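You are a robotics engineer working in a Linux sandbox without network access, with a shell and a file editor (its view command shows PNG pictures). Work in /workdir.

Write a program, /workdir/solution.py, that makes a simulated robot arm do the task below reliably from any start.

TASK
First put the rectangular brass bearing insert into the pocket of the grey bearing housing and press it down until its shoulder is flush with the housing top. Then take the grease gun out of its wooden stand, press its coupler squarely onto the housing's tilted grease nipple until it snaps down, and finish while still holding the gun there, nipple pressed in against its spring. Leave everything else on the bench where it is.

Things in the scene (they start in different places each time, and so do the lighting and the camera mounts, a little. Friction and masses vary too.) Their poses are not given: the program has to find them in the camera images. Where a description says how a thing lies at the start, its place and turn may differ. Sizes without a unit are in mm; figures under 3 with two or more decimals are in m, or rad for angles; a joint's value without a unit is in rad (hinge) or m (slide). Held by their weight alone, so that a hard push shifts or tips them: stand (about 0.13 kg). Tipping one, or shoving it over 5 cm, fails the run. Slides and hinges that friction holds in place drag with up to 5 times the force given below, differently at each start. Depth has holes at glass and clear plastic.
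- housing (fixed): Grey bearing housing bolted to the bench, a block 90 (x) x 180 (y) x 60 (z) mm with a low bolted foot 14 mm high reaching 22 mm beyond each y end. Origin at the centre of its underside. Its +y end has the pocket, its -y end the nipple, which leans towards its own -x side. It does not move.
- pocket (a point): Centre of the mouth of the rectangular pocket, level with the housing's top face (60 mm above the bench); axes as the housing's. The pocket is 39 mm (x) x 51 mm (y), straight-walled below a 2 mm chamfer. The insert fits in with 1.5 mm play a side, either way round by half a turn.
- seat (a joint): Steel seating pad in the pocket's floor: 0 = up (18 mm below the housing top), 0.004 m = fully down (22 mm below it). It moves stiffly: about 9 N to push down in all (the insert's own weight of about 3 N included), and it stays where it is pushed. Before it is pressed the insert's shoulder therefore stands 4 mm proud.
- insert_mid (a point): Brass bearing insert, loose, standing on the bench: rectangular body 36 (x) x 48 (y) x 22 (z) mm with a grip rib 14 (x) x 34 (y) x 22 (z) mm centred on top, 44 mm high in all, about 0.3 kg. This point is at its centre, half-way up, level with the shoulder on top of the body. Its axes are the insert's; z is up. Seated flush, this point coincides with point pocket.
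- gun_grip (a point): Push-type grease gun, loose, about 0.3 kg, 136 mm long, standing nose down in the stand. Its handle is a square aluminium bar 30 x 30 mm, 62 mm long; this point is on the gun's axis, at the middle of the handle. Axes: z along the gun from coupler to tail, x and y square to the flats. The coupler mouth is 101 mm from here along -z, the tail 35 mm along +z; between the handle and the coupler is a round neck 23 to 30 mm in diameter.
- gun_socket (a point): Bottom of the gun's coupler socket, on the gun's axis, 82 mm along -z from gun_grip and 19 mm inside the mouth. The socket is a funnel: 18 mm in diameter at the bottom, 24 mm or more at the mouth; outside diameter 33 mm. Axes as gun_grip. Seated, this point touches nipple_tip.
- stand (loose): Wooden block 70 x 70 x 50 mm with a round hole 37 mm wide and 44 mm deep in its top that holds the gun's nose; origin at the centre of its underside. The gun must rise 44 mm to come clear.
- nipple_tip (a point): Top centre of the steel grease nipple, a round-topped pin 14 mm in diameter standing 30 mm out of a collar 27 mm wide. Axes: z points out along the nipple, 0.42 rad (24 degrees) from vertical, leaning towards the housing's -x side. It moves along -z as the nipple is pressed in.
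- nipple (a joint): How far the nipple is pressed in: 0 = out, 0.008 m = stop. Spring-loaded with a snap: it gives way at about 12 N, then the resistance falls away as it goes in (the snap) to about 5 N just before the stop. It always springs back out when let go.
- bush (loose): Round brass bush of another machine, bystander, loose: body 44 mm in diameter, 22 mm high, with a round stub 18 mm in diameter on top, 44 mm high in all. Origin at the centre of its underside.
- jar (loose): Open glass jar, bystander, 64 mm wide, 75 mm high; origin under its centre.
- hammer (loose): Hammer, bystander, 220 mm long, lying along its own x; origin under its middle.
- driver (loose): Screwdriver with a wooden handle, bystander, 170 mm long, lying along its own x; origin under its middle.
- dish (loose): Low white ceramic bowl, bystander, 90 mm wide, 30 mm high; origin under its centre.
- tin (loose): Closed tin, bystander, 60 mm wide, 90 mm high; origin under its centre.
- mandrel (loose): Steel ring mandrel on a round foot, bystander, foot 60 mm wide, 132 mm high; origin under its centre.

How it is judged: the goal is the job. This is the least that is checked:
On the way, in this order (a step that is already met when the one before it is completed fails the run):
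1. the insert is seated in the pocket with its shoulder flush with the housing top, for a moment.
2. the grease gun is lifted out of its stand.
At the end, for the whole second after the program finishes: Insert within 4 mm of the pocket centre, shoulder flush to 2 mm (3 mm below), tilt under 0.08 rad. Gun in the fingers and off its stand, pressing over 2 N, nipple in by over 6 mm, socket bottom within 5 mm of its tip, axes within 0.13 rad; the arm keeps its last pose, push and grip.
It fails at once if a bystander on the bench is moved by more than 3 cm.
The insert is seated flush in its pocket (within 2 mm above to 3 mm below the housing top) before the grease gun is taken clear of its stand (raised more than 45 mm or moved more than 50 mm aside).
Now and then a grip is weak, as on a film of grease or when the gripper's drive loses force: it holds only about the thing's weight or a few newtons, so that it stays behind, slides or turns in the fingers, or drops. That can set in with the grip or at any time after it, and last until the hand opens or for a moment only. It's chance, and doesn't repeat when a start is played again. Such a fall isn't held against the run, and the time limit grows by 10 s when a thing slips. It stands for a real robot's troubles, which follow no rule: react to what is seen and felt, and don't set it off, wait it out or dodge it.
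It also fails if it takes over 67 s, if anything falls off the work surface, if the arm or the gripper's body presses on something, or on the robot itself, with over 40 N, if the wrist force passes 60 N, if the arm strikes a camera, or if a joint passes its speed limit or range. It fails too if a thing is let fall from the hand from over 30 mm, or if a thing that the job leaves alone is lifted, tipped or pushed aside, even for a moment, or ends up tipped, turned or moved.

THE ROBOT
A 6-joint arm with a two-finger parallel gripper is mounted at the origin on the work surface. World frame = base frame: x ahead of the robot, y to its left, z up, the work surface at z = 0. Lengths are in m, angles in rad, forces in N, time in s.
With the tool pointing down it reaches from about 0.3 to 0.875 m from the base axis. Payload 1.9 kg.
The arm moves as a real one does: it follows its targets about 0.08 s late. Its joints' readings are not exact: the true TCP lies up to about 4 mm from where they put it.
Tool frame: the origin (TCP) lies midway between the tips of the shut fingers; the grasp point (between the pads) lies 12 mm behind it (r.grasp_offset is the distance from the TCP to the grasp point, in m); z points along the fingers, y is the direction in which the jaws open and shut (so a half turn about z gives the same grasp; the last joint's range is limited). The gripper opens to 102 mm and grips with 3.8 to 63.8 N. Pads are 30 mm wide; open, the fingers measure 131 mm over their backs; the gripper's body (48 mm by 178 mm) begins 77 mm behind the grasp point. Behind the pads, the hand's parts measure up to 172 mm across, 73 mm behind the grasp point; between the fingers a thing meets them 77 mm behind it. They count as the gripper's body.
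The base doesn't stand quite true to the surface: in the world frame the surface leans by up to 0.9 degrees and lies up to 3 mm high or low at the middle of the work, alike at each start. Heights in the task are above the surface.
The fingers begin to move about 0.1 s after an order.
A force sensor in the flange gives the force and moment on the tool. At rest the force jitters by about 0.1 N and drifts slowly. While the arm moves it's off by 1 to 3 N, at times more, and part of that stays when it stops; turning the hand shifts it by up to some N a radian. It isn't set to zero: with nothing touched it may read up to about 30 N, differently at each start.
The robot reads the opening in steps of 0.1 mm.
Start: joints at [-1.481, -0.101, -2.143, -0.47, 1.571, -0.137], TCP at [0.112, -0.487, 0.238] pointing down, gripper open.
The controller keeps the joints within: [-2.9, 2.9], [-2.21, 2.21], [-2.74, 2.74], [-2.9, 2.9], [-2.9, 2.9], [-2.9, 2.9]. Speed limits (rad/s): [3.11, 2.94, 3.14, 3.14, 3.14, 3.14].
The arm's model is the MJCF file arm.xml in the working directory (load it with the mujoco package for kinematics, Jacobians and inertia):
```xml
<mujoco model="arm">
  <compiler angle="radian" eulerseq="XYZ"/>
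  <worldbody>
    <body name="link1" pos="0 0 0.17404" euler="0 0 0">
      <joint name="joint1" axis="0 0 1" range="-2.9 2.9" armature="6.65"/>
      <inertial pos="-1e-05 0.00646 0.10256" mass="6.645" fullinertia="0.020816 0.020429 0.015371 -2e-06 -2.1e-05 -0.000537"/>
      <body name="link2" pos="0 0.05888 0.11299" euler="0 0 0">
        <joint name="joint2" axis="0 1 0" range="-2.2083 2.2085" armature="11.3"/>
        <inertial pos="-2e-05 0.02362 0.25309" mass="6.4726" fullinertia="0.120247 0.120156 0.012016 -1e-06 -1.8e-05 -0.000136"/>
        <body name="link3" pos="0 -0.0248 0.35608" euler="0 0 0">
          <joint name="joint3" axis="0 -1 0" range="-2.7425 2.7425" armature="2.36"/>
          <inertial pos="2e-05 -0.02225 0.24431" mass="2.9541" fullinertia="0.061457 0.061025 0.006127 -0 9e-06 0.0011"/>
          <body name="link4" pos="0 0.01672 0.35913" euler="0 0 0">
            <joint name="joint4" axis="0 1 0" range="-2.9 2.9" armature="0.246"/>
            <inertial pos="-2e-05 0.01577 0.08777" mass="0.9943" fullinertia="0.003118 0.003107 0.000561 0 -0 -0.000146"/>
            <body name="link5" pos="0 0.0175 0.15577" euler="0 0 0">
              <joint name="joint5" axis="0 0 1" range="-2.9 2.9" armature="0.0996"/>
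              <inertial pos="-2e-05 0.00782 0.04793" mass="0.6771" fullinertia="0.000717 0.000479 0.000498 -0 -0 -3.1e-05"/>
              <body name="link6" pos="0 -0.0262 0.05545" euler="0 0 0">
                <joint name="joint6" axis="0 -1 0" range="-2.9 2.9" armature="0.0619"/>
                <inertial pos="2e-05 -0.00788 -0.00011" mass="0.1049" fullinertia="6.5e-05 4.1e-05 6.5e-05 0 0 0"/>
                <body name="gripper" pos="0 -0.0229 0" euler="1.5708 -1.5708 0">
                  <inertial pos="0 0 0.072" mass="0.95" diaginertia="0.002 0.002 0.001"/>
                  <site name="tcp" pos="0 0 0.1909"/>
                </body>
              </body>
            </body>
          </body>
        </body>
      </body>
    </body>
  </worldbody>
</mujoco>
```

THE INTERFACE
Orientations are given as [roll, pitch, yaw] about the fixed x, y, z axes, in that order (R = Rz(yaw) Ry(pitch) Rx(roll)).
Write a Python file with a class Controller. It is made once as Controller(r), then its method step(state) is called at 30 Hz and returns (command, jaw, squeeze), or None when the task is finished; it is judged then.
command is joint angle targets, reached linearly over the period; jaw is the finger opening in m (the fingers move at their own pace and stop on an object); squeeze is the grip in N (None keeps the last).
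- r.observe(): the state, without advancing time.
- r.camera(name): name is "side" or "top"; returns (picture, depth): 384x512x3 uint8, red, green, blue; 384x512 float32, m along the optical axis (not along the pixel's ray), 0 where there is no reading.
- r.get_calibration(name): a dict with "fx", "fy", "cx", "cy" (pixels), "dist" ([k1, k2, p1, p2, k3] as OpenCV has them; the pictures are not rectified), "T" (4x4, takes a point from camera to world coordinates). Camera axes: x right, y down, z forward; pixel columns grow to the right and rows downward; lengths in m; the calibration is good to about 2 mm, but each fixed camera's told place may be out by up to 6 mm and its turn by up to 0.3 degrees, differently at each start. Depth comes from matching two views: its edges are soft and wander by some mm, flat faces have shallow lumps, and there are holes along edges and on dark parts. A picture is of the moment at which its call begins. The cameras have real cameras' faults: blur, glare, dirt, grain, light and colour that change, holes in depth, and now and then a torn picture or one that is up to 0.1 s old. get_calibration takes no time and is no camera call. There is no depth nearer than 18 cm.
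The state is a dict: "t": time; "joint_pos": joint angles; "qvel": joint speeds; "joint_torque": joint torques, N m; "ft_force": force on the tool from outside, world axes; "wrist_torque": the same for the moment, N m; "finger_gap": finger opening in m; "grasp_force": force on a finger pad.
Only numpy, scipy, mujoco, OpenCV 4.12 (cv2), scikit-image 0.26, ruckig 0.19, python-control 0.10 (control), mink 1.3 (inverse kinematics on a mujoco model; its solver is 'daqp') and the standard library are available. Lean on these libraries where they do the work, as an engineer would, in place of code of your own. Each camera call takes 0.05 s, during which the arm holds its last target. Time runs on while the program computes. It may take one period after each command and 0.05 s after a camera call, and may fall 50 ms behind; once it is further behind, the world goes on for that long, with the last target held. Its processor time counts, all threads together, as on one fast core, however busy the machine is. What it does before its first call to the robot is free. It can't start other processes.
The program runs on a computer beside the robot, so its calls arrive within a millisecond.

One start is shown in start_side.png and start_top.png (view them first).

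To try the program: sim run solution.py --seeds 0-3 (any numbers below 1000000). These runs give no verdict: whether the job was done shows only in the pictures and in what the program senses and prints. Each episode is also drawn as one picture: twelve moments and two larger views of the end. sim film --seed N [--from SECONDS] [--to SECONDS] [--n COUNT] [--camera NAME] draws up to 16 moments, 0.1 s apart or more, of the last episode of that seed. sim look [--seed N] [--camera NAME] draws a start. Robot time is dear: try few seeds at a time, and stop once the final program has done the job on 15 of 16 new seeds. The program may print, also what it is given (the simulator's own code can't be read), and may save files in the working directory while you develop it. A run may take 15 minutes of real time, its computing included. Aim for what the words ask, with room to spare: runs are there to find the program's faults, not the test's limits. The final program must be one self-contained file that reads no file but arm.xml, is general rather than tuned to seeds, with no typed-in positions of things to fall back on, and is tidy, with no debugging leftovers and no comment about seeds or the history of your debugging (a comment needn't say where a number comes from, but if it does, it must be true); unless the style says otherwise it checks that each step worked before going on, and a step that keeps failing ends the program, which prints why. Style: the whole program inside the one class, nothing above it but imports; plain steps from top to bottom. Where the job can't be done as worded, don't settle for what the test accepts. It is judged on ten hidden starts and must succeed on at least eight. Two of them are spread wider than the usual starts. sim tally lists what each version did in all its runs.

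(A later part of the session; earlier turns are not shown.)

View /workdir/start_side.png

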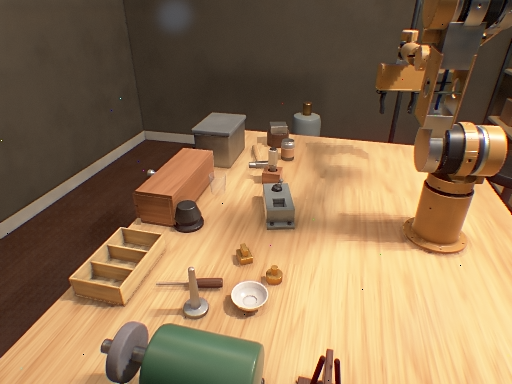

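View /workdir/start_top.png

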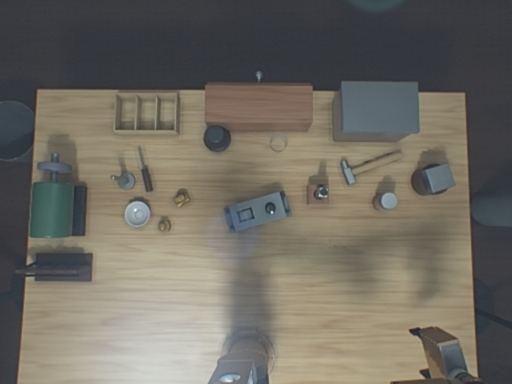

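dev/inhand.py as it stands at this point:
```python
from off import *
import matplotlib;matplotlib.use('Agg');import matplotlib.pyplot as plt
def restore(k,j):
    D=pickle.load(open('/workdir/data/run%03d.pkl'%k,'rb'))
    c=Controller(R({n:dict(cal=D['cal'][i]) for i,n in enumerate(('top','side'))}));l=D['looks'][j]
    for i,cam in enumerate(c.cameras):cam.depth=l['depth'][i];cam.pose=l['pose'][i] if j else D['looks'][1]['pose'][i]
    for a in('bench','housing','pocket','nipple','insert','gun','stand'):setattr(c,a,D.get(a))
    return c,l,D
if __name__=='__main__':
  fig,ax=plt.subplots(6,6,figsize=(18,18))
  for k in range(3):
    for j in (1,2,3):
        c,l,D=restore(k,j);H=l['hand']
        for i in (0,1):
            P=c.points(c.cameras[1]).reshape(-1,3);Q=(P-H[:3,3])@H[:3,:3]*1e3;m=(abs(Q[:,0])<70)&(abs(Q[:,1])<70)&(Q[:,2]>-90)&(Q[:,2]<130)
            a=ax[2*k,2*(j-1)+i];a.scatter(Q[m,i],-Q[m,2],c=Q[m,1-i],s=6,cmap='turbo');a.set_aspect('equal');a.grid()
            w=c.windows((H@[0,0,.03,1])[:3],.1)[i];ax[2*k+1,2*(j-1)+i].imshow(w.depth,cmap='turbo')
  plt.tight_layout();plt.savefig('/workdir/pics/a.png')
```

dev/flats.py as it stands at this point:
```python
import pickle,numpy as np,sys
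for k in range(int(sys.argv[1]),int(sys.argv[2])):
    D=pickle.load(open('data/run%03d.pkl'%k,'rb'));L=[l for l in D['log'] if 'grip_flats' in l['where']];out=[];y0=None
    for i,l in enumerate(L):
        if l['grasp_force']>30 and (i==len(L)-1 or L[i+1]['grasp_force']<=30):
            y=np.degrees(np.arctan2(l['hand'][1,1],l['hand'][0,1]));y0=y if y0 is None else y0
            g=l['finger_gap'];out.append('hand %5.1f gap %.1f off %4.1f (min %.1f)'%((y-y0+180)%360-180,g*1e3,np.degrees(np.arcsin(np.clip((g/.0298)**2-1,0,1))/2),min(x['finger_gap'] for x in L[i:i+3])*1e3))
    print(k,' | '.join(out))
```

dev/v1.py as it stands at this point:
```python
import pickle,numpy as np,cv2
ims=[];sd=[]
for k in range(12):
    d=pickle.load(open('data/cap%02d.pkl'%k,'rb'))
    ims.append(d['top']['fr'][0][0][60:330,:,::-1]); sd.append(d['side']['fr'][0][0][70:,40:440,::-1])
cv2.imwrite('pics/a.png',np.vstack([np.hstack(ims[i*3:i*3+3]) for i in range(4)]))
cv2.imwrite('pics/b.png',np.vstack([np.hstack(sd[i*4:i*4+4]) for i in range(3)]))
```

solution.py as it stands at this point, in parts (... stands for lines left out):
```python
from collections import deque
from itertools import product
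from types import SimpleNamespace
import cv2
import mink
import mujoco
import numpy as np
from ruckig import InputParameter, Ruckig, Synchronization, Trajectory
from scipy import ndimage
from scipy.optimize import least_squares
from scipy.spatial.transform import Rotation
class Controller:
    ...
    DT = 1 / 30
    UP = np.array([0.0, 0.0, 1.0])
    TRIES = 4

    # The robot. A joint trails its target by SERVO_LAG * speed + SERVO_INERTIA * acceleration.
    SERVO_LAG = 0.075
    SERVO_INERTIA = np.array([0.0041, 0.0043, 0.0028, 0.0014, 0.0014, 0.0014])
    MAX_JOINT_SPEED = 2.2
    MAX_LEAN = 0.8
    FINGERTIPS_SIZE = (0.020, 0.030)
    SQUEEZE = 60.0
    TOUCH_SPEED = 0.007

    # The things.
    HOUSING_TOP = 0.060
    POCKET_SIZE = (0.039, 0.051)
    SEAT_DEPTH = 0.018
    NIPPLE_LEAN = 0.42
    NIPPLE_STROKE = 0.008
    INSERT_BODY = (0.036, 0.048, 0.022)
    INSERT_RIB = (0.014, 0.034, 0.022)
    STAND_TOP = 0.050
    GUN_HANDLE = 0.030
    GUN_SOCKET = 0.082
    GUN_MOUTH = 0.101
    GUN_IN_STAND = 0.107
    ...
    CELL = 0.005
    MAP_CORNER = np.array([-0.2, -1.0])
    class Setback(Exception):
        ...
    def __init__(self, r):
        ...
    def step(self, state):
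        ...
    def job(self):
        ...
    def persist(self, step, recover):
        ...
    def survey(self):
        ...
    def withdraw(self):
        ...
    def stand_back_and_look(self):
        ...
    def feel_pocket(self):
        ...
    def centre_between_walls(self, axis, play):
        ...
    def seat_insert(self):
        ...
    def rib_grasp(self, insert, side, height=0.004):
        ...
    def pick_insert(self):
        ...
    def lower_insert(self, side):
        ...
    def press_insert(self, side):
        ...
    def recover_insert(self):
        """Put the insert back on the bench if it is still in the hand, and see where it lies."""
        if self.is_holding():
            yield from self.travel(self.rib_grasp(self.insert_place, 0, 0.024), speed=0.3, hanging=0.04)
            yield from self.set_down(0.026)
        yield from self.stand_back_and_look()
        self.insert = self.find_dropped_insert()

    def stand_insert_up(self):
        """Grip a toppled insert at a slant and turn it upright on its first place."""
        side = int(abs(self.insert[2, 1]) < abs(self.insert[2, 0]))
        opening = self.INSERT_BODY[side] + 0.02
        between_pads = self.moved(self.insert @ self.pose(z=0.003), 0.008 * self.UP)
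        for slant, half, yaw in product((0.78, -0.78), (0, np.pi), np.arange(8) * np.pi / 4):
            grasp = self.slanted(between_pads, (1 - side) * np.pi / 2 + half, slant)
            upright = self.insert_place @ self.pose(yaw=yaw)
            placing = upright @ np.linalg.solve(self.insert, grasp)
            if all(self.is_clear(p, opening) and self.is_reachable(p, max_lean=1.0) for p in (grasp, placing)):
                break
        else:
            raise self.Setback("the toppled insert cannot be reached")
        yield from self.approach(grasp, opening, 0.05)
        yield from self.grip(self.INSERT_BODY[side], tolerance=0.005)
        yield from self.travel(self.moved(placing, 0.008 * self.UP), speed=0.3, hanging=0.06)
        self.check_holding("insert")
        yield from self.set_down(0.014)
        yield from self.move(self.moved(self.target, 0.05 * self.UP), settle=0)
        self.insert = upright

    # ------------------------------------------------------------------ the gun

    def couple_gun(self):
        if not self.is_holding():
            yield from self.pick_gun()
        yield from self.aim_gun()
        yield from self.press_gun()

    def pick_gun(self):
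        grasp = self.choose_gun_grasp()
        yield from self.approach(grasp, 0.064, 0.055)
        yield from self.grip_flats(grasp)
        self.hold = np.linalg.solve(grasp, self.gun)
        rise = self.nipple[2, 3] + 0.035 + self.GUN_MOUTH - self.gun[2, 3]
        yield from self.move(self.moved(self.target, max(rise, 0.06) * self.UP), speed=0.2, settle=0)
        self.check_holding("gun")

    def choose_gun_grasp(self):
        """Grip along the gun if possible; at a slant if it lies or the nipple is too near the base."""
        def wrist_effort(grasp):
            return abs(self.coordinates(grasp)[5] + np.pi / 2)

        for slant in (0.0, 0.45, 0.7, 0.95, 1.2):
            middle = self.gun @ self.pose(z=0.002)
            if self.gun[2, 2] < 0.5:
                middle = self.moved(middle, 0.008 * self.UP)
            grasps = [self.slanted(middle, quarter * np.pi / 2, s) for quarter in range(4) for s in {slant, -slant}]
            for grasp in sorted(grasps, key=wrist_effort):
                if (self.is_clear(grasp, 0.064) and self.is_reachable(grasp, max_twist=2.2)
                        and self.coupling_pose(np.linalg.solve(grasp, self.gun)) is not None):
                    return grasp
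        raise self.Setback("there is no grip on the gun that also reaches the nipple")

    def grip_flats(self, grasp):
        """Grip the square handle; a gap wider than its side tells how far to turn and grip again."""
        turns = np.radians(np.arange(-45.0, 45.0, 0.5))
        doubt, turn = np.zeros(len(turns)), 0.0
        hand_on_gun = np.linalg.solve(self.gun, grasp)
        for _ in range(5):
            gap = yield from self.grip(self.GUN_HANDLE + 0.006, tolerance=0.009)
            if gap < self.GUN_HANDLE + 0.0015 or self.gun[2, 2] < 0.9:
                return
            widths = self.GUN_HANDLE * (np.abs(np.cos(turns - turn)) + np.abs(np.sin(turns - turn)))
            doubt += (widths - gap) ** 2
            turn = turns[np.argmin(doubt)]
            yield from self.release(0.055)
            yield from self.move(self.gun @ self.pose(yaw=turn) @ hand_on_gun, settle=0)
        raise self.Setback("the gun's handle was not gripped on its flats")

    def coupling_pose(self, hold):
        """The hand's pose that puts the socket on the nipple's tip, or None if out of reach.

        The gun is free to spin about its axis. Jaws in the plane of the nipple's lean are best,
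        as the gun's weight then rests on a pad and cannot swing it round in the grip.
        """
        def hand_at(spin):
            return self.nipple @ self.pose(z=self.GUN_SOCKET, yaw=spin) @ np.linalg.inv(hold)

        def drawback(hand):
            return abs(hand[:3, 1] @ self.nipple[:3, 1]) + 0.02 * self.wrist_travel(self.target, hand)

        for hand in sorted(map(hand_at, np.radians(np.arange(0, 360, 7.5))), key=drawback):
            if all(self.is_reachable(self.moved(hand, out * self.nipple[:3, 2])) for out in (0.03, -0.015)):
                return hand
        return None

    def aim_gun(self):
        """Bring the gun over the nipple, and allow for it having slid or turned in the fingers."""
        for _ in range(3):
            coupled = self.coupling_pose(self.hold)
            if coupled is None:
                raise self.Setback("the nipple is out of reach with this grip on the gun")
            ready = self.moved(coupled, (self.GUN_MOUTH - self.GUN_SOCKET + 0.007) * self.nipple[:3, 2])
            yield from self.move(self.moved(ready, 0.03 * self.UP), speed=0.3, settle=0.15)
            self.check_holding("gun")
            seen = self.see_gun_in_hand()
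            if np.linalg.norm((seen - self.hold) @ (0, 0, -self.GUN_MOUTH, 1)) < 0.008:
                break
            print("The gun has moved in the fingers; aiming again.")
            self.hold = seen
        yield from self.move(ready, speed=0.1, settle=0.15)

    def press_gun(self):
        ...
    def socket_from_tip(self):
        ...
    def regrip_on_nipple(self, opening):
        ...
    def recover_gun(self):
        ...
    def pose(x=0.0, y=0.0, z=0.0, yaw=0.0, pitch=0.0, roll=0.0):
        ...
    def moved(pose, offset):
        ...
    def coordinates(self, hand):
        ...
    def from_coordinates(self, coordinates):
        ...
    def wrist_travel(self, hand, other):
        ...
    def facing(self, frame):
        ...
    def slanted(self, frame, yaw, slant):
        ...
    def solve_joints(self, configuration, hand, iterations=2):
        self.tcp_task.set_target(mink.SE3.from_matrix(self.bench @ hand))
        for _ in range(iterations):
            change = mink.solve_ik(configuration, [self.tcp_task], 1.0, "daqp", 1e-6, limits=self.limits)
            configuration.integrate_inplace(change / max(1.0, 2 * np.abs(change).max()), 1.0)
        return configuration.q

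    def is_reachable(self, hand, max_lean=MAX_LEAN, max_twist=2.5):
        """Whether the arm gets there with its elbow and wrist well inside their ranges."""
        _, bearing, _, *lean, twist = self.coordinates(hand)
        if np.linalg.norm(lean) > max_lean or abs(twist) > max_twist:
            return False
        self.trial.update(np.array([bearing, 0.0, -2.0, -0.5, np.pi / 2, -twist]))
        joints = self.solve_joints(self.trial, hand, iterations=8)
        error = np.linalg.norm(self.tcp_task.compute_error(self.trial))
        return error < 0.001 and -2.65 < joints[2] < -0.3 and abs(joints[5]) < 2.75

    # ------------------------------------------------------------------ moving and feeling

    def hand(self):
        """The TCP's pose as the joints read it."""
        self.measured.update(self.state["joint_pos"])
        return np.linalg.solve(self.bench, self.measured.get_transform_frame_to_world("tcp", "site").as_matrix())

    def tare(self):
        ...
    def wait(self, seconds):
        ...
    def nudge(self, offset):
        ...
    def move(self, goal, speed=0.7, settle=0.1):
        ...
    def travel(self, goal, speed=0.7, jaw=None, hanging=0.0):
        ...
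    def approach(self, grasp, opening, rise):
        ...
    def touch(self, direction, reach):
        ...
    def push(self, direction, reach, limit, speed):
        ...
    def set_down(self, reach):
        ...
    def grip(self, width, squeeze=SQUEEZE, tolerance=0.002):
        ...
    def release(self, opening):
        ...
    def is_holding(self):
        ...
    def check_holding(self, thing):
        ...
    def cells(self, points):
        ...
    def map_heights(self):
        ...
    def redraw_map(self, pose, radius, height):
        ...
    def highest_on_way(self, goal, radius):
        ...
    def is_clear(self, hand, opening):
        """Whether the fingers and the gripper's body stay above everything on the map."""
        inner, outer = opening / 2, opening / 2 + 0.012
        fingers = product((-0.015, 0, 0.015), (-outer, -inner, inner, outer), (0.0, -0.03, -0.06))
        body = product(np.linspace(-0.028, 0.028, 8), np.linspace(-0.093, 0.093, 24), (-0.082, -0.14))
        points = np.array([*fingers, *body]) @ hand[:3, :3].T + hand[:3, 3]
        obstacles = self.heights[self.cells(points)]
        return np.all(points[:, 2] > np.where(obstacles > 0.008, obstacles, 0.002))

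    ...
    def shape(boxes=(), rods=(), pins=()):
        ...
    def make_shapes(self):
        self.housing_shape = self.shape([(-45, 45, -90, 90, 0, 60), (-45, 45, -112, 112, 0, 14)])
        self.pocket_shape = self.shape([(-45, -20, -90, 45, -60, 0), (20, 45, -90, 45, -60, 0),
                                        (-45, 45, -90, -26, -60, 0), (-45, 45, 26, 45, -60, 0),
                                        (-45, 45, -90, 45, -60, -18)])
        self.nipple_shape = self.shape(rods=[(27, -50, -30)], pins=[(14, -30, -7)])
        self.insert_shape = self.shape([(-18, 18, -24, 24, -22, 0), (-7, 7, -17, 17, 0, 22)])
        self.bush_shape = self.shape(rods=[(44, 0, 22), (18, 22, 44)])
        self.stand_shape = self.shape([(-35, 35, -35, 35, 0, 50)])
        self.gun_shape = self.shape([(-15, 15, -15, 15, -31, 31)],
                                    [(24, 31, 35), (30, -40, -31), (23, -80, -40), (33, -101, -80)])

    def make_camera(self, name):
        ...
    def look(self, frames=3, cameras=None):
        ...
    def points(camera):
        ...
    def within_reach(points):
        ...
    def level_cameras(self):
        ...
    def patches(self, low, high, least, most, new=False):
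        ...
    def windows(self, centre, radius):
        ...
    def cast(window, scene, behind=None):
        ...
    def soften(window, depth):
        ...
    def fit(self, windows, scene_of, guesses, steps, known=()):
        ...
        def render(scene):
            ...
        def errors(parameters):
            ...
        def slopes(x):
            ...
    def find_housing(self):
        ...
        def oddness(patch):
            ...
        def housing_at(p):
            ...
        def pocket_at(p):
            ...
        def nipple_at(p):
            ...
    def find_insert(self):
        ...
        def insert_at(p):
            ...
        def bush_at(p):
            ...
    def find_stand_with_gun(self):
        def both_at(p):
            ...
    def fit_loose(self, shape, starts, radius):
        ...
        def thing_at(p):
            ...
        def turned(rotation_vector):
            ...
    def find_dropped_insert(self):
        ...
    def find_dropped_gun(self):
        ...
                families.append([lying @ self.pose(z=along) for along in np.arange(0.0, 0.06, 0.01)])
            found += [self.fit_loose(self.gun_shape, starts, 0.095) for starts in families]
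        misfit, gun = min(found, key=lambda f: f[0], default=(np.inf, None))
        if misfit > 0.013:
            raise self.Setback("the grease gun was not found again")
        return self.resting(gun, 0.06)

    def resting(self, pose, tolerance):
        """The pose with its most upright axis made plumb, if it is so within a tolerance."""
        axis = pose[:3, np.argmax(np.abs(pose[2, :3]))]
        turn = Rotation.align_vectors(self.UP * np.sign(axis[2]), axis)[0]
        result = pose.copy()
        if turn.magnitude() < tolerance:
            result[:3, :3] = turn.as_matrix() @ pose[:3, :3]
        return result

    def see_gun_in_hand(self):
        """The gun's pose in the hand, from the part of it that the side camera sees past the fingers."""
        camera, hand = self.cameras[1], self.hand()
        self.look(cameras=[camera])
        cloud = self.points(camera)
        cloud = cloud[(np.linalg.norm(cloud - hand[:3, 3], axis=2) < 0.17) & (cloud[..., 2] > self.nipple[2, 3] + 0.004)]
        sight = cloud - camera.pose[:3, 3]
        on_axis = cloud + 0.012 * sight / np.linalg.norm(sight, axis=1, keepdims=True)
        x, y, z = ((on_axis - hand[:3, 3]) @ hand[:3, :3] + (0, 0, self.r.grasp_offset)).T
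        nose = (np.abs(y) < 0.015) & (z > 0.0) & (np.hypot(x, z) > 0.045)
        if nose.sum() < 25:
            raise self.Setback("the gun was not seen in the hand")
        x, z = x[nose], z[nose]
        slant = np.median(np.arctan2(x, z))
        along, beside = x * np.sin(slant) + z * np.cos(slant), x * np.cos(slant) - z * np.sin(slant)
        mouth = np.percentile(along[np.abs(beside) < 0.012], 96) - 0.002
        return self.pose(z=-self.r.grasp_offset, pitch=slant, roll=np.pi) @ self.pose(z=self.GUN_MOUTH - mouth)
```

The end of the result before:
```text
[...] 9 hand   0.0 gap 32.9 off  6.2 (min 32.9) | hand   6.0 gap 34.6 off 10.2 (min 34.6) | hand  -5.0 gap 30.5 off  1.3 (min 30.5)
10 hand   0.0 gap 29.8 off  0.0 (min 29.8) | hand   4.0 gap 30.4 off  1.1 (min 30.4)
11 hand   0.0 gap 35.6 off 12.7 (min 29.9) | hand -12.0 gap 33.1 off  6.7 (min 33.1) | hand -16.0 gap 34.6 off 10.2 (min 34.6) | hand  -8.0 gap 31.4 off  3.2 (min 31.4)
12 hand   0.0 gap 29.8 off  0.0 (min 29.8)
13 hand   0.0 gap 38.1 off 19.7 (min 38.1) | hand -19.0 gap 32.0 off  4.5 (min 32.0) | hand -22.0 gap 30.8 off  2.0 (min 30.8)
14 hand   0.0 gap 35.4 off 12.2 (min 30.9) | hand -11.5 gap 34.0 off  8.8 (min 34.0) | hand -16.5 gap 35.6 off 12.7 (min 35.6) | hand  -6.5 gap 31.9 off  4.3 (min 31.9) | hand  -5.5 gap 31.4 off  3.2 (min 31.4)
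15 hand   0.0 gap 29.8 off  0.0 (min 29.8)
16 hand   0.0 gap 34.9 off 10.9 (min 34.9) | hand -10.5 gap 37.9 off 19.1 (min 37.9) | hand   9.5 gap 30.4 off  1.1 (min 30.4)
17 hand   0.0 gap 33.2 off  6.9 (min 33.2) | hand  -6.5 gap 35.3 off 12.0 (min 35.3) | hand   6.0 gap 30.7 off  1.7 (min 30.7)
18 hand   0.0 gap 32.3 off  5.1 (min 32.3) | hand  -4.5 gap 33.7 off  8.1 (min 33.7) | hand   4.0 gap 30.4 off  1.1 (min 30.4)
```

```bash
cd /workdir; cat > dev/chk2.py <<'E'
from inhand import *
np.set_printoptions(precision=1,suppress=True,linewidth=200)
fig,ax=plt.subplots(2,8,figsize=(18,10))
for i,k in enumerate(range(11,19)):
    c,l,D=restore(k,1);H=l['hand'];c.hand=lambda:H;c.look=lambda **k:None
    S=c.see_gun_in_hand();nose=(H@S@[0,0,-.101,1])[:3];g=H@np.array([0,0,-.0115,1]);true=g[:3]-.103*c.nipple[:3,2]
    cam=c.cameras[1];P=c.points(cam).reshape(-1,3);Q=(P-g[:3])@c.nipple[:3,:3]*1e3;m=(abs(Q[:,0])<10)&(abs(Q[:,1])<60)&(Q[:,2]>-130)&(Q[:,2]<50)
    ax[0,i].scatter(Q[m,1],Q[m,2],c=abs(Q[m,0]),s=8);ax[0,i].grid();ax[0,i].set_xlim(-30,30)
    m=(abs(Q[:,0])<40)&(abs(Q[:,1])<30)&(Q[:,2]>-130)&(Q[:,2]<50);ax[1,i].scatter(Q[m,0],Q[m,2],c=Q[m,1],s=8);ax[1,i].grid()
    print(k,(nose-true)@c.nipple[:3,:3]*1e3)
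plt.tight_layout();plt.savefig('pics/a.png')
E
python dev/chk2.py
```

View /workdir/pics/a.png

```text
11 [-0.9  3.1 -1.3]
12 [-0.  -0.7 -6.3]
13 [-0.1 -2.  -0.6]
14 [-0.   0.  -1.9]
15 [-0.  -2.5 -3.7]
16 [-0.2 -4.8 -3.7]
17 [-0.1 -4.1  0.7]
18 [-0.1 -7.8  0.9]
```

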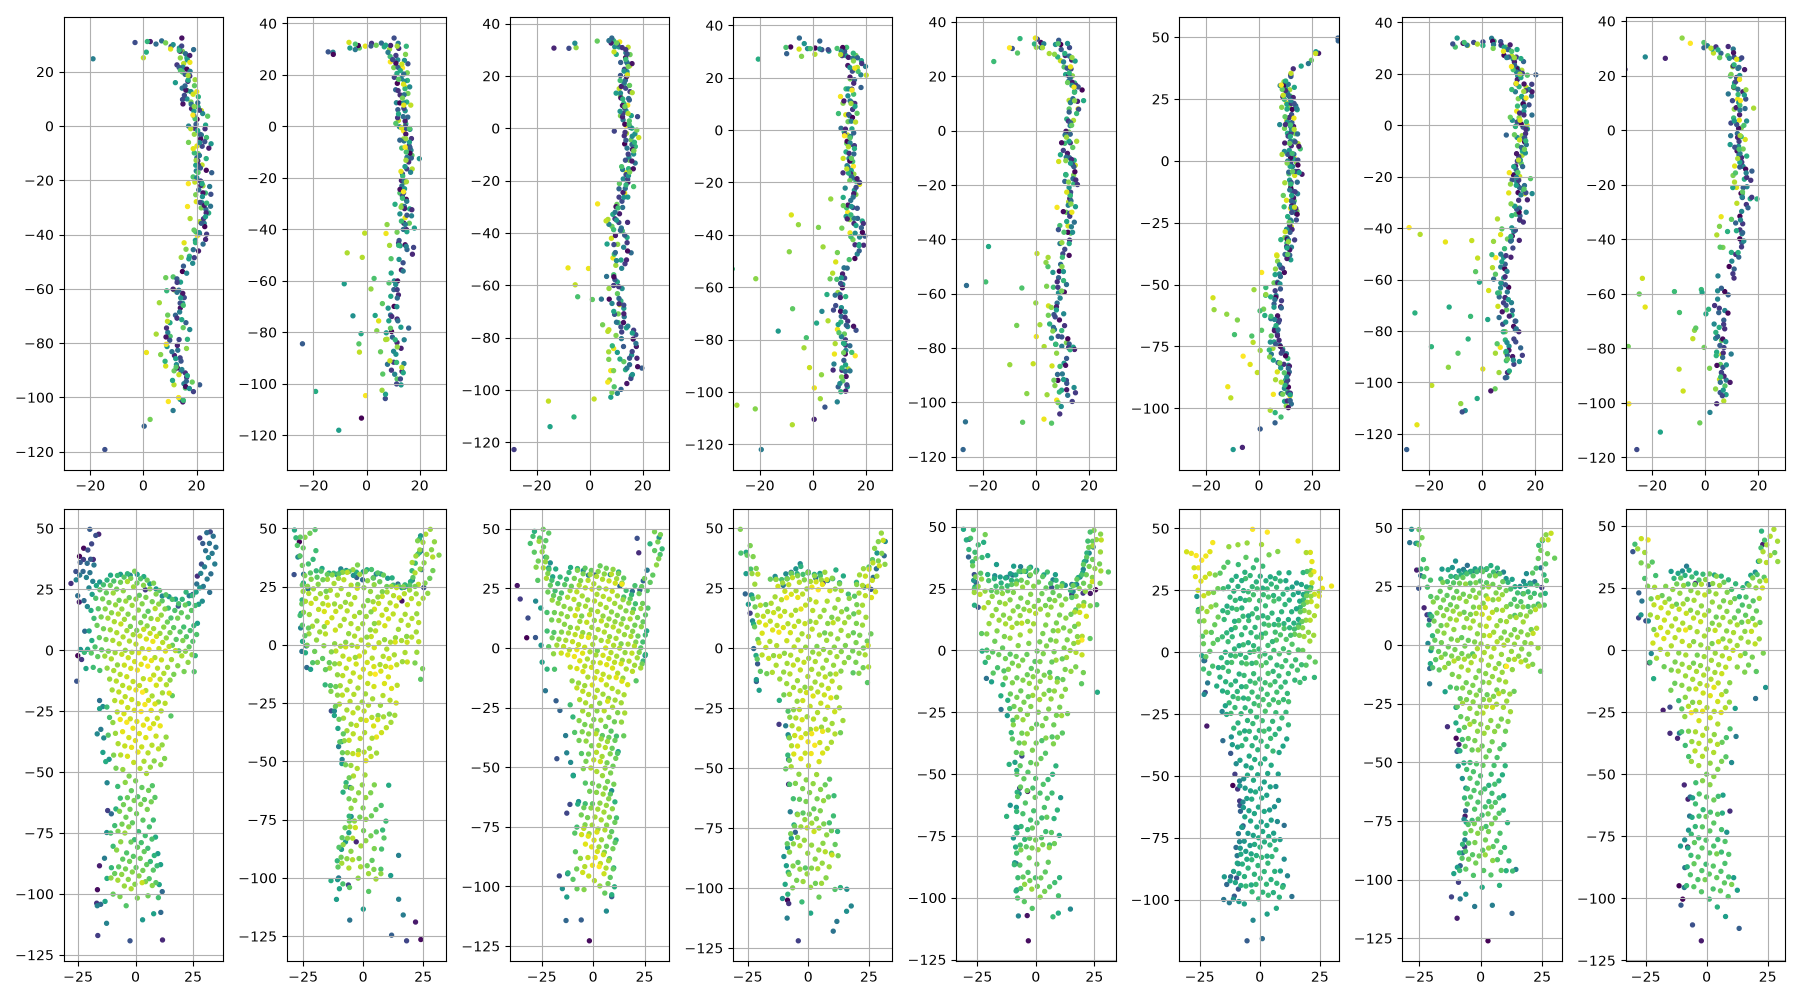

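```bash
cd /workdir; python - <<'E'
s=open('solution.py').read()
def rep(a,b):
    global s
    assert s.count(a)==1,a
    s=s.replace(a,b)
rep("cloud + 0.012 * sight","cloud + 0.0105 * sight")
rep("(np.hypot(x, z) > 0.045)","(np.hypot(x, z) > 0.05)")
rep("< 0.012], 96) - 0.002","< 0.012], 94) - 0.002")
rep("(0, 0, -self.GUN_MOUTH, 1)) < 0.008","(0, 0, -self.GUN_MOUTH, 1)) < 0.009")
rep("(30, -40, -31), (23, -80, -40), (33, -101, -80)","(30, -48, -31), (23, -78, -48), (33, -101, -78)")
a=s.index("    def grip_flats");b=s.index("    def coupling_pose")
s=s[:a]+'''    def grip_flats(self, grasp):
        """Grip the square handle. A gap wider than its side tells how far to turn and grip again.

        Which way to turn shows only from the next gap. A last grip on the corners holds well enough.
        """
        hand_on_gun = np.linalg.solve(self.gun, grasp)
        turn, suspects = 0.0, (0.1,)
        for tries_left in reversed(range(self.TRIES)):
            yield from self.grip(self.GUN_HANDLE + 0.006, tolerance=0.009)
            yield from self.wait(0.15)
            askew = np.arcsin(np.clip((self.state["finger_gap"] / self.GUN_HANDLE) ** 2 - 1, 0, 1)) / 2
            if askew < 0.08 or not tries_left or self.gun[2, 2] < 0.9:
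                return
            earlier, suspects = suspects, (turn + askew, turn - askew)
            turn = min(suspects, key=lambda suspect: np.abs(np.subtract(earlier, suspect)).min())
            yield from self.release(0.055)
            yield from self.move(self.gun @ self.pose(yaw=turn) @ hand_on_gun, settle=0)

'''+s[b:]
open('solution.py','w').write(s)
E
cat > dev/inj.py <<'E'

_B3=Controller
class Controller(_B3):
    _t0=None;_weak=False;_done=False
    def step(s,st):
        out=super().step(st)
        if out is None: return out
        where,delay,kind,dur=FAULT;w=s._where()
        if s._t0 is None and where in w and s.is_holding(): s._t0=st['t']+delay
        if s._t0 is None or st['t']<s._t0 or s._done: return out
        if not s._weak: print(' [fault at %.1f, hand'%st['t'],np.round(s.hand()[:3,3]*1e3),']');s._weak=True
        if kind=='open':
            if st['t']>s._t0+dur: s._done=True;return out
            if not hasattr(s,'_g'): s._g=st['finger_gap']
            return out[0],s._g+OPEN,out[2]
        if out[1]>0: s._done=True;return out
        return out[0],out[1],3.8
E
cat > dev/fault.sh <<'E'
#!/bin/bash
# name seeds fault open
cd /workdir; (cat solution.py dev/wrap.py; echo "FAULT=$3;OPEN=${4:-0.003}"; cat dev/inj.py) > dev/f_$1.py; echo "== $1"; sim run dev/f_$1.py --seeds $2 | grep -v -E "printed|^[0-9]+ run"
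E
chmod +x dev/fault.sh
dev/fault.sh insdrop 20-21 "('lower_insert',1.2,'open',0.25)" 0.002; dev/fault.sh gundrop 22-23 "('aim_gun',0.35,'open',0.35)" 0.004
```

```text
== insdrop
seed 20: ran (34.86 s, 1.02 s of it while the program computed)
  peaks (forces smoothed over 0.04 s; joint_speed as a share of its limit): {'wrist_N': 18.88, 'joint_speed': 0.64}
     grip 33.9 grip 13.8 [fault at 21.5, hand [625.  47. 110.] ]
    Trying again: the insert slipped out of the fingers.
     insert at [627. 142.  22.] [ 0.33  0.94 -0.02]
    Trying again: the toppled insert cannot be reached.
     insert at [627. 141.  22.] [0.37 0.93 0.03]
    Trying again: the toppled insert cannot be reached.
     insert at [626. 140.  23.] [0.37 0.93 0.  ]
    Stopped: the toppled insert cannot be reached.
    log 19
seed 21: ran (50.14 s, 0.79 s of it while the program computed)
  peaks (forces smoothed over 0.04 s; joint_speed as a share of its limit): {'wrist_N': 21.45, 'joint_speed': 0.64}
     grip 34.1 grip 13.7 [fault at 19.6, hand [524.  21. 110.] ]
    Trying again: the insert slipped out of the fingers.
     insert at [494. -34.  81.] [ 0. -0.  1.]
     grip 33.9 grip 13.8 grip 31.0 nose seen-held [2.7 0.  1.3]
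     t 48.8 socket [ 0.2  0.4 -9.5] axis 0.002 slant 0.45 gap 31.0 F 19.2
    Done: the insert is flush and the gun is holding the nipple in.
    log 20
seed 20 drawn, picture: /workdir/pics/film_34_20.png
seed 21 drawn, picture: /workdir/pics/film_34_21.png
== gundrop
seed 22: ran (46.4 s, 1.5 s of it while the program computed)
  peaks (forces smoothed over 0.04 s; joint_speed as a share of its limit): {'wrist_N': 25.38, 'joint_speed': 0.64}
     grip 33.9 grip 13.7 grip 37.1 grip 39.8 grip 33.9 grip 36.6 [fault at 36.9, hand [ 555. -173.  225.] ]
    Trying again: the gun slipped out of the fingers.
     gun at [371.  -9.  15.] [-0.67  0.74  0.01] [-0.98  0.22]
    Trying again: there is no grip on the gun that also reaches the nipple.
     gun at [372.  -9.  15.] [-0.67  0.74  0.02] [-0.99 -0.11]
    Trying again: there is no grip on the gun that also reaches the nipple.
     gun at [371.  -8.  15.] [-0.67  0.74  0.02] [-1.   -0.08]
    Stopped: there is no grip on the gun that also reaches the nipple.
    log 22
seed 23: ran (45.7 s, 1.67 s of it while the program computed)
  peaks (forces smoothed over 0.04 s; joint_speed as a share of its limit): {'wrist_N': 15.42, 'joint_speed': 0.64}
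     grip 33.9 grip 13.7 grip 32.3 grip 34.1 grip 30.5 [fault at 35.4, hand [ 434. -268.  225.] ]
    Trying again: the gun slipped out of the fingers.
     gun at [ 593. -160.   17.] [0.93 0.37 0.03] [-0.96  0.27]
    Trying again: there is no grip on the gun that also reaches the nipple.
     gun at [ 593. -160.   18.] [0.93 0.38 0.05] [-0.96  0.28]
    Trying again: there is no grip on the gun that also reaches the nipple.
     gun at [ 591. -160.   18.] [0.93 0.37 0.05] [-0.97  0.23]
    Stopped: there is no grip on the gun that also reaches the nipple.
    log 21
seed 22 drawn, picture: /workdir/pics/film_36_22.png
seed 23 drawn, picture: /workdir/pics/film_36_23.png
```

```bash
cd /workdir; python - <<'E'
import cv2,numpy as np
cv2.imwrite('pics/a.png',np.vstack([np.hstack([cv2.imread('pics/film_%s.png'%n)[675:1125,:600] for n in ('34_20','36_22','36_23')]),np.hstack([cv2.imread('pics/film_%s.png'%n)[675:1125,600:] for n in ('34_20','36_22','36_23')])]))
E
python dev/flats.py 19 23
```

View /workdir/pics/a.png

```text
19 
20 hand   0.0 gap 31.0 off  2.4 (min 31.0)
21 hand   0.0 gap 32.3 off  5.1 (min 32.3) | hand   4.7 gap 34.1 off  9.0 (min 34.1) | hand  -3.8 gap 30.5 off  1.3 (min 30.5)
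22 hand   0.0 gap 37.1 off 16.6 (min 37.1) | hand  15.9 gap 39.8 off 25.6 (min 39.8) | hand  -8.7 gap 33.9 off  8.5 (min 33.9) | hand  -0.7 gap 29.8 off  0.0 (min 29.8)
```

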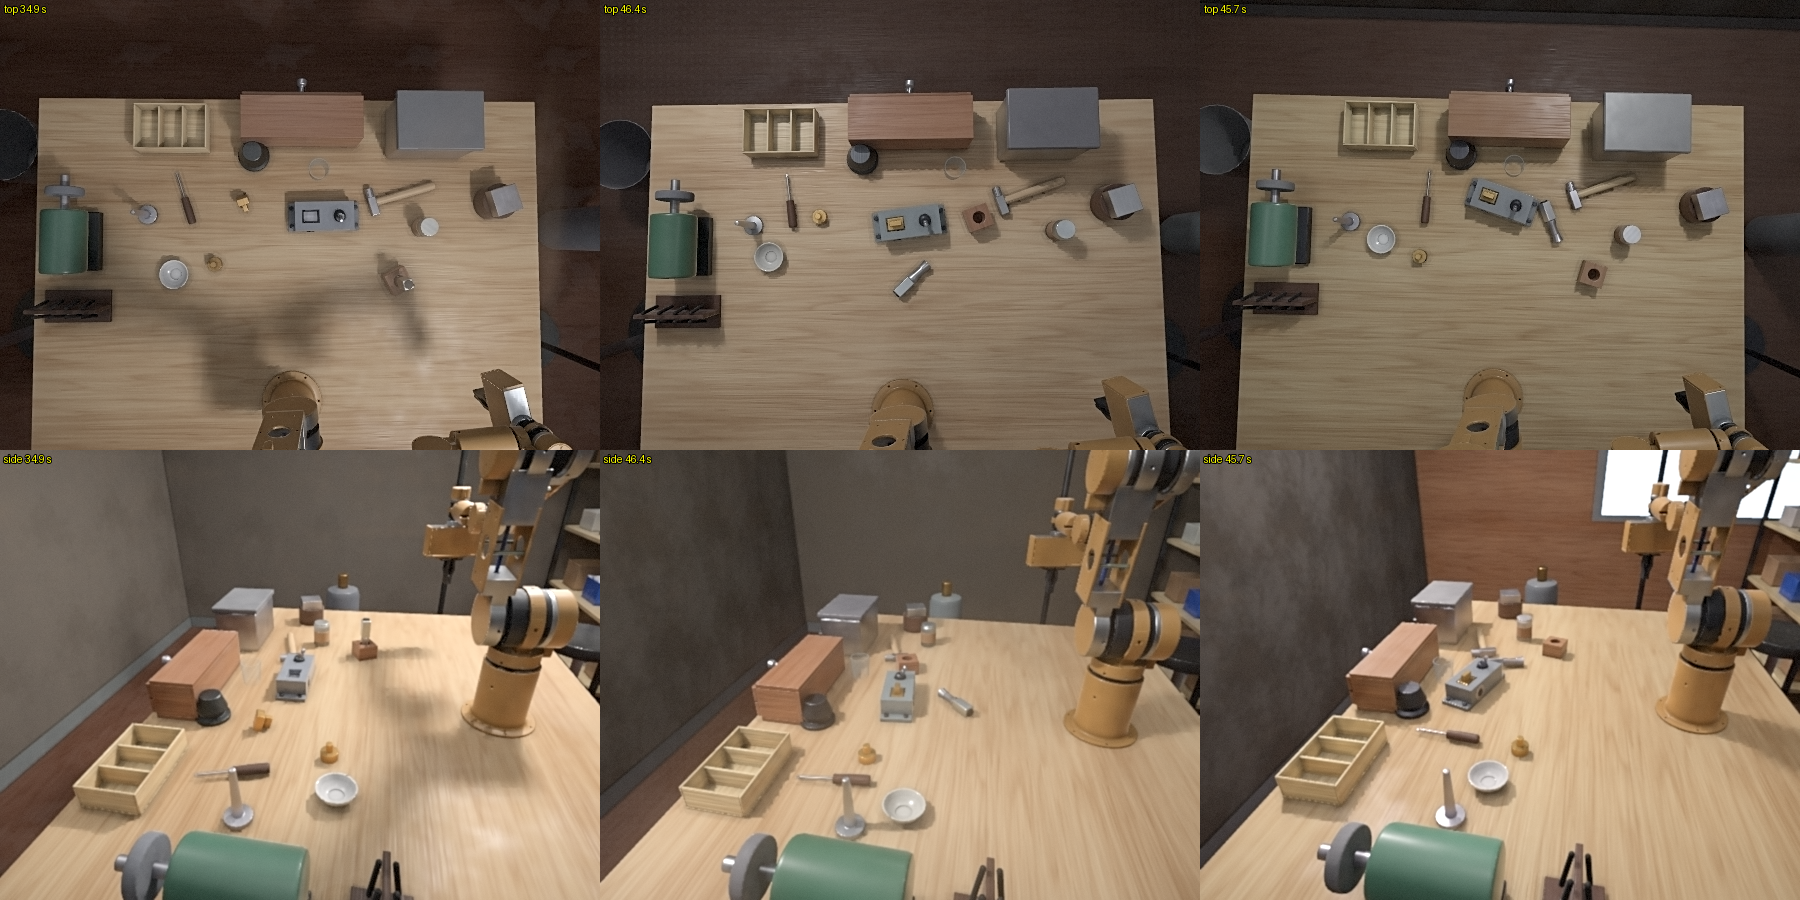

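```bash
cd /workdir; cat > dev/ed.py <<'E'
s=open('/workdir/solution.py').read()
def rep(a,b):
    global s
    assert s.count(a)==1,(s.count(a),a)
    s=s.replace(a,b)
def between(a,b,new):
    global s
    i=s.index(a);j=s.index(b,i) if b else len(s);s=s[:i]+new+s[j:]
def save(): open('/workdir/solution.py','w').write(s)
E
python - <<'E'
import sys;sys.path.insert(0,'dev')
from ed import *
between("    def stand_insert_up","    # ------------------------------------------------------------------ the gun",'''    def stand_insert_up(self):
        """Grip a toppled insert at a slant and turn it upright on its first place."""
        side = int(abs(self.insert[2, 1]) < abs(self.insert[2, 0]))
        opening = self.INSERT_BODY[side] + 0.018
        grasp, placing = self.choose_righting(side, opening)
        yield from self.approach(grasp, opening, 0.05)
        yield from self.grip(self.INSERT_BODY[side], tolerance=0.005)
        yield from self.travel(self.moved(placing, 0.008 * self.UP), speed=0.3, hanging=0.05)
        self.check_holding("insert")
        yield from self.set_down(0.014)
        yield from self.move(self.moved(self.target, 0.05 * self.UP), settle=0)
        self.insert = placing @ np.linalg.solve(grasp, self.insert)

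    def choose_righting(self, side, opening):
        """The hand's poses for taking the toppled insert and for setting it down upright."""
        between_pads = self.moved(self.insert @ self.pose(z=0.002), 0.008 * self.UP)
        for slant, sign, half in product((0.78, 0.95, 0.6), (1, -1), (0, np.pi)):
            grasp = self.slanted(between_pads, (1 - side) * np.pi / 2 + half, sign * slant)
            if not self.can_grasp(grasp, opening):
                continue
            placings = [self.insert_place @ self.pose(yaw=yaw) @ np.linalg.solve(self.insert, grasp)
                        for yaw in np.arange(12) * np.pi / 6]
            for placing in sorted(placings, key=lambda p: self.wrist_travel(grasp, p)):
                if self.can_grasp(placing, opening):
                    return grasp, placing
        raise self.Setback("the toppled insert cannot be reached")

''')
between("    def pick_gun","    def coupling_pose",'''    def pick_gun(self):
        opening = 0.060 if self.gun[2, 2] > 0.9 else 0.048
        lift = max(0.06, self.nipple[2, 3] + 0.035 + self.GUN_MOUTH - self.gun[2, 3]) * self.UP
        grasp = self.choose_gun_grasp(opening, lift)
        yield from self.approach(grasp, opening, 0.055)
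        yield from self.grip_flats(grasp)
        self.hold = np.linalg.solve(grasp, self.gun)
        yield from self.move(self.moved(self.target, lift), speed=0.2, settle=0)
        self.check_holding("gun")

    def choose_gun_grasp(self, opening, lift):
        """Grip along the gun if possible; at a slant if it lies or the nipple is too near the base."""
        lying = self.gun[2, 2] < 0.5
        for above_axis, slant in product((0.008, 0.017) if lying else (0.0,), (0.0, 0.45, 0.7, 0.95, 1.2, 1.45)):
            handle = self.moved(self.gun @ self.pose(z=0.002), above_axis * self.UP)
            grasps = [self.slanted(handle, quarter * np.pi / 2, s) for quarter in range(4) for s in {slant, -slant}]
            for grasp in sorted(grasps, key=lambda g: self.wrist_travel(self.target, g)):
                if (self.can_grasp(grasp, opening) and self.is_reachable(self.moved(grasp, lift), max_twist=2.2)
                        and self.coupling_pose(np.linalg.solve(grasp, self.gun)) is not None):
                    return grasp
        raise self.Setback("there is no grip on the gun that also reaches the nipple")

    def grip_flats(self, grasp):
        """Grip the square handle. A gap wider than its side tells how far to turn and grip again.

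        Which way to turn shows only from the next gap. A last grip on the corners holds well enough.
        """
        hand_on_gun = np.linalg.solve(self.gun, grasp)
        turn, suspects = 0.0, []
        for tries_left in reversed(range(self.TRIES)):
            yield from self.grip(self.GUN_HANDLE + 0.006, tolerance=0.009)
            yield from self.wait(0.15)
            askew = np.arcsin(np.clip((self.state["finger_gap"] / self.GUN_HANDLE) ** 2 - 1, 0, 1)) / 2
            if askew < 0.08 or not tries_left or self.gun[2, 2] < 0.9:
                return
            suspects.append((turn + askew, turn - askew))
            turn = min(suspects[-1], key=lambda suspect: np.abs(np.subtract(suspects, suspect)).min(axis=1).sum())
            yield from self.release(0.055)
            yield from self.move(self.gun @ self.pose(yaw=turn) @ hand_on_gun, settle=0)

''')
rep('''            return abs(hand[:3, 1] @ self.nipple[:3, 1]) + 0.02 * self.wrist_travel(self.target, hand)
''','''            undue_lean = max(0.0, np.arccos(-hand[2, 2]) - 0.7)
            return abs(hand[:3, 1] @ self.nipple[:3, 1]) + 3 * undue_lean + 0.02 * self.wrist_travel(self.target, hand)
''')
rep("MAX_LEAN = 0.8","MAX_LEAN = 1.1")
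between("    def is_reachable","    # ------------------------------------------------------------------ moving",'''    def is_reachable(self, hand, max_twist=2.5):
        """Whether the arm gets there with its joints well inside their ranges and its wrist in the clear."""
        _, bearing, _, *lean, twist = self.coordinates(hand)
        if np.linalg.norm(lean) > self.MAX_LEAN or abs(twist) > max_twist:
            return False
        self.trial.update(np.array([bearing, 0.0, -2.0, -0.5, np.pi / 2, -twist]))
        joints = self.solve_joints(self.trial, hand, iterations=8)
        error = np.linalg.norm(self.tcp_task.compute_error(self.trial))
        wrist = np.linspace(self.trial.data.body("link4").xpos, self.trial.data.body("link6").xpos, 6)
        undersides = wrist[:, None] + list(product((-0.05, 0, 0.05), (-0.05, 0, 0.05), (-0.07,)))
        return (error < 0.001 and -2.65 < joints[2] < -0.3 and abs(joints[4] - np.pi / 2) < 1.2
                and np.abs(joints).max() < 2.75 and self.is_above_map(undersides))

    def can_grasp(self, hand, opening):
        return self.is_clear(hand, opening) and self.is_reachable(hand)

''')
rep('''        points = np.array([*fingers, *body]) @ hand[:3, :3].T + hand[:3, 3]
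        obstacles = self.heights[self.cells(points)]
        return np.all(points[:, 2] > np.where(obstacles > 0.008, obstacles, 0.002))
''','''        return self.is_above_map(np.array([*fingers, *body]) @ hand[:3, :3].T + hand[:3, 3])

    def is_above_map(self, points):
        obstacles = self.heights[self.cells(points)]
        return np.all(points[..., 2] > np.where(obstacles > 0.008, obstacles, 0.002))
''')
between("    def resting","    def see_gun_in_hand",'''    def resting(self, pose, tolerance):
        """A toppled thing rolled onto its nearest flat; then made plumb, if it is so within a tolerance."""
        if abs(pose[2, 2]) < 0.7:
            roll = np.arctan2(pose[2, 1], pose[2, 0])
            pose = pose @ self.pose(yaw=(roll + np.pi / 4) % (np.pi / 2) - np.pi / 4)
        axis = pose[:3, np.argmax(np.abs(pose[2, :3]))]
        turn = Rotation.align_vectors(self.UP * np.sign(axis[2]), axis)[0]
        if turn.magnitude() < tolerance:
            pose[:3, :3] = turn.as_matrix() @ pose[:3, :3]
        return pose

''')
between("    def see_gun_in_hand",None,'''    def see_gun_in_hand(self):
        """The gun's pose in the hand, from the part of it that the side camera sees past the fingers.

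        Between the pads it can only slide along its axis and turn about the grasp point.
        """
        camera, hand = self.cameras[1], self.hand()
        self.look(cameras=[camera])
        pivot = self.pose(z=-self.r.grasp_offset)
        cloud = self.points(camera)
        near = np.linalg.norm(cloud - hand[:3, 3], axis=2) < 0.17
        cloud = cloud[near & (cloud[..., 2] > self.nipple[2, 3] + 0.004)]
        sight = cloud - camera.pose[:3, 3]
        on_axis = cloud + 0.0105 * sight / np.linalg.norm(sight, axis=1, keepdims=True)
        x, y, z = ((on_axis - hand[:3, 3]) @ hand[:3, :3] - pivot[:3, 3]).T

        held_slant = np.arctan2(-self.hold[0, 2], -self.hold[2, 2])
        off_pivot = (self.hold[:3, 3] - pivot[:3, 3]) @ (np.cos(held_slant), 0, -np.sin(held_slant))
        radii, angles = np.hypot(x, z), np.arctan2(x, z)
        nose = (np.abs(y) < 0.015) & (radii > 0.05) & (np.abs(angles) < 1.8) & (np.abs(angles - held_slant) < 1.5)
        if nose.sum() < 25:
            raise self.Setback("the gun was not seen in the hand")
        radii, angles = radii[nose], angles[nose]
        slant = np.median(angles - np.arcsin(off_pivot / radii))
        along, beside = radii * np.cos(angles - slant), radii * np.sin(angles - slant) - off_pivot
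        mouth = np.percentile(along[np.abs(beside) < 0.012], 94) - 0.002
        return pivot @ self.pose(pitch=slant, roll=np.pi) @ self.pose(x=off_pivot, z=self.GUN_MOUTH - mouth)
''')
save()
E
cat > dev/redo.py <<'E'
from inhand import *
def rebuild(k,j):
    c,l,D=restore(k,j);keep=[cam.depth for cam in c.cameras]
    for i,cam in enumerate(c.cameras):cam.depth=D['looks'][0]['depth'][i]
    c.insert_place=c.find_insert();c.map_heights();c.redraw_map(c.insert_place,.042,0.)
    for cam,d in zip(c.cameras,keep):cam.depth=d
    c.target=l['hand'];return c
if __name__=='__main__':
  np.set_printoptions(precision=2)
  for a in sys.argv[1:]:
    kind,k,j=a.split(':');c=rebuild(int(k),int(j));t=time.process_time()
    try:
      if kind=='i':
        c.insert=c.find_dropped_insert();print(c.insert);side=int(abs(c.insert[2,1])<abs(c.insert[2,0]));g,p=c.choose_righting(side,c.INSERT_BODY[side]+.018);print(c.coordinates(g),c.coordinates(p))
      else:
        c.redraw_map(c.pocket,.025,.082);c.redraw_map(c.stand,.045,.05)
        c.gun=c.find_dropped_gun();print(c.gun);g=c.choose_gun_grasp(.048,np.array([0,0,.22]));h=np.linalg.solve(g,c.gun);print(c.coordinates(g),c.coordinates(c.coupling_pose(h)),np.arccos(-h[2,2]),c.trial.q)
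    except c.Setback as e:print(e)
    print('cpu',time.process_time()-t)
E
OMP_NUM_THREADS=1 python dev/redo.py i:19:1 g:21:1 g:22:1
```

```text
[[ 0.82 -0.    0.57  0.63]
 [ 0.57  0.   -0.82  0.14]
 [-0.    1.   -0.    0.02]
 [ 0.    0.    0.    1.  ]]
[0.64 0.23 0.02 0.74 0.29 1.94] [ 0.67  0.22  0.02 -0.7  -0.34  2.02]
cpu 0.40324180600000004
[[-0.   -0.37  0.93  0.59]
 [-0.    0.93  0.37 -0.16]
 [-1.   -0.   -0.    0.02]
 [ 0.    0.    0.    1.  ]]
there is no grip on the gun that also reaches the nipple
cpu 0.8264784559999998
[[-0.   -0.74 -0.67  0.37]
 [ 0.   -0.67  0.74 -0.01]
 [-1.   -0.   -0.    0.02]
 [ 0.    0.    0.    1.  ]]
there is no grip on the gun that also reaches the nipple
cpu 0.846443624
```

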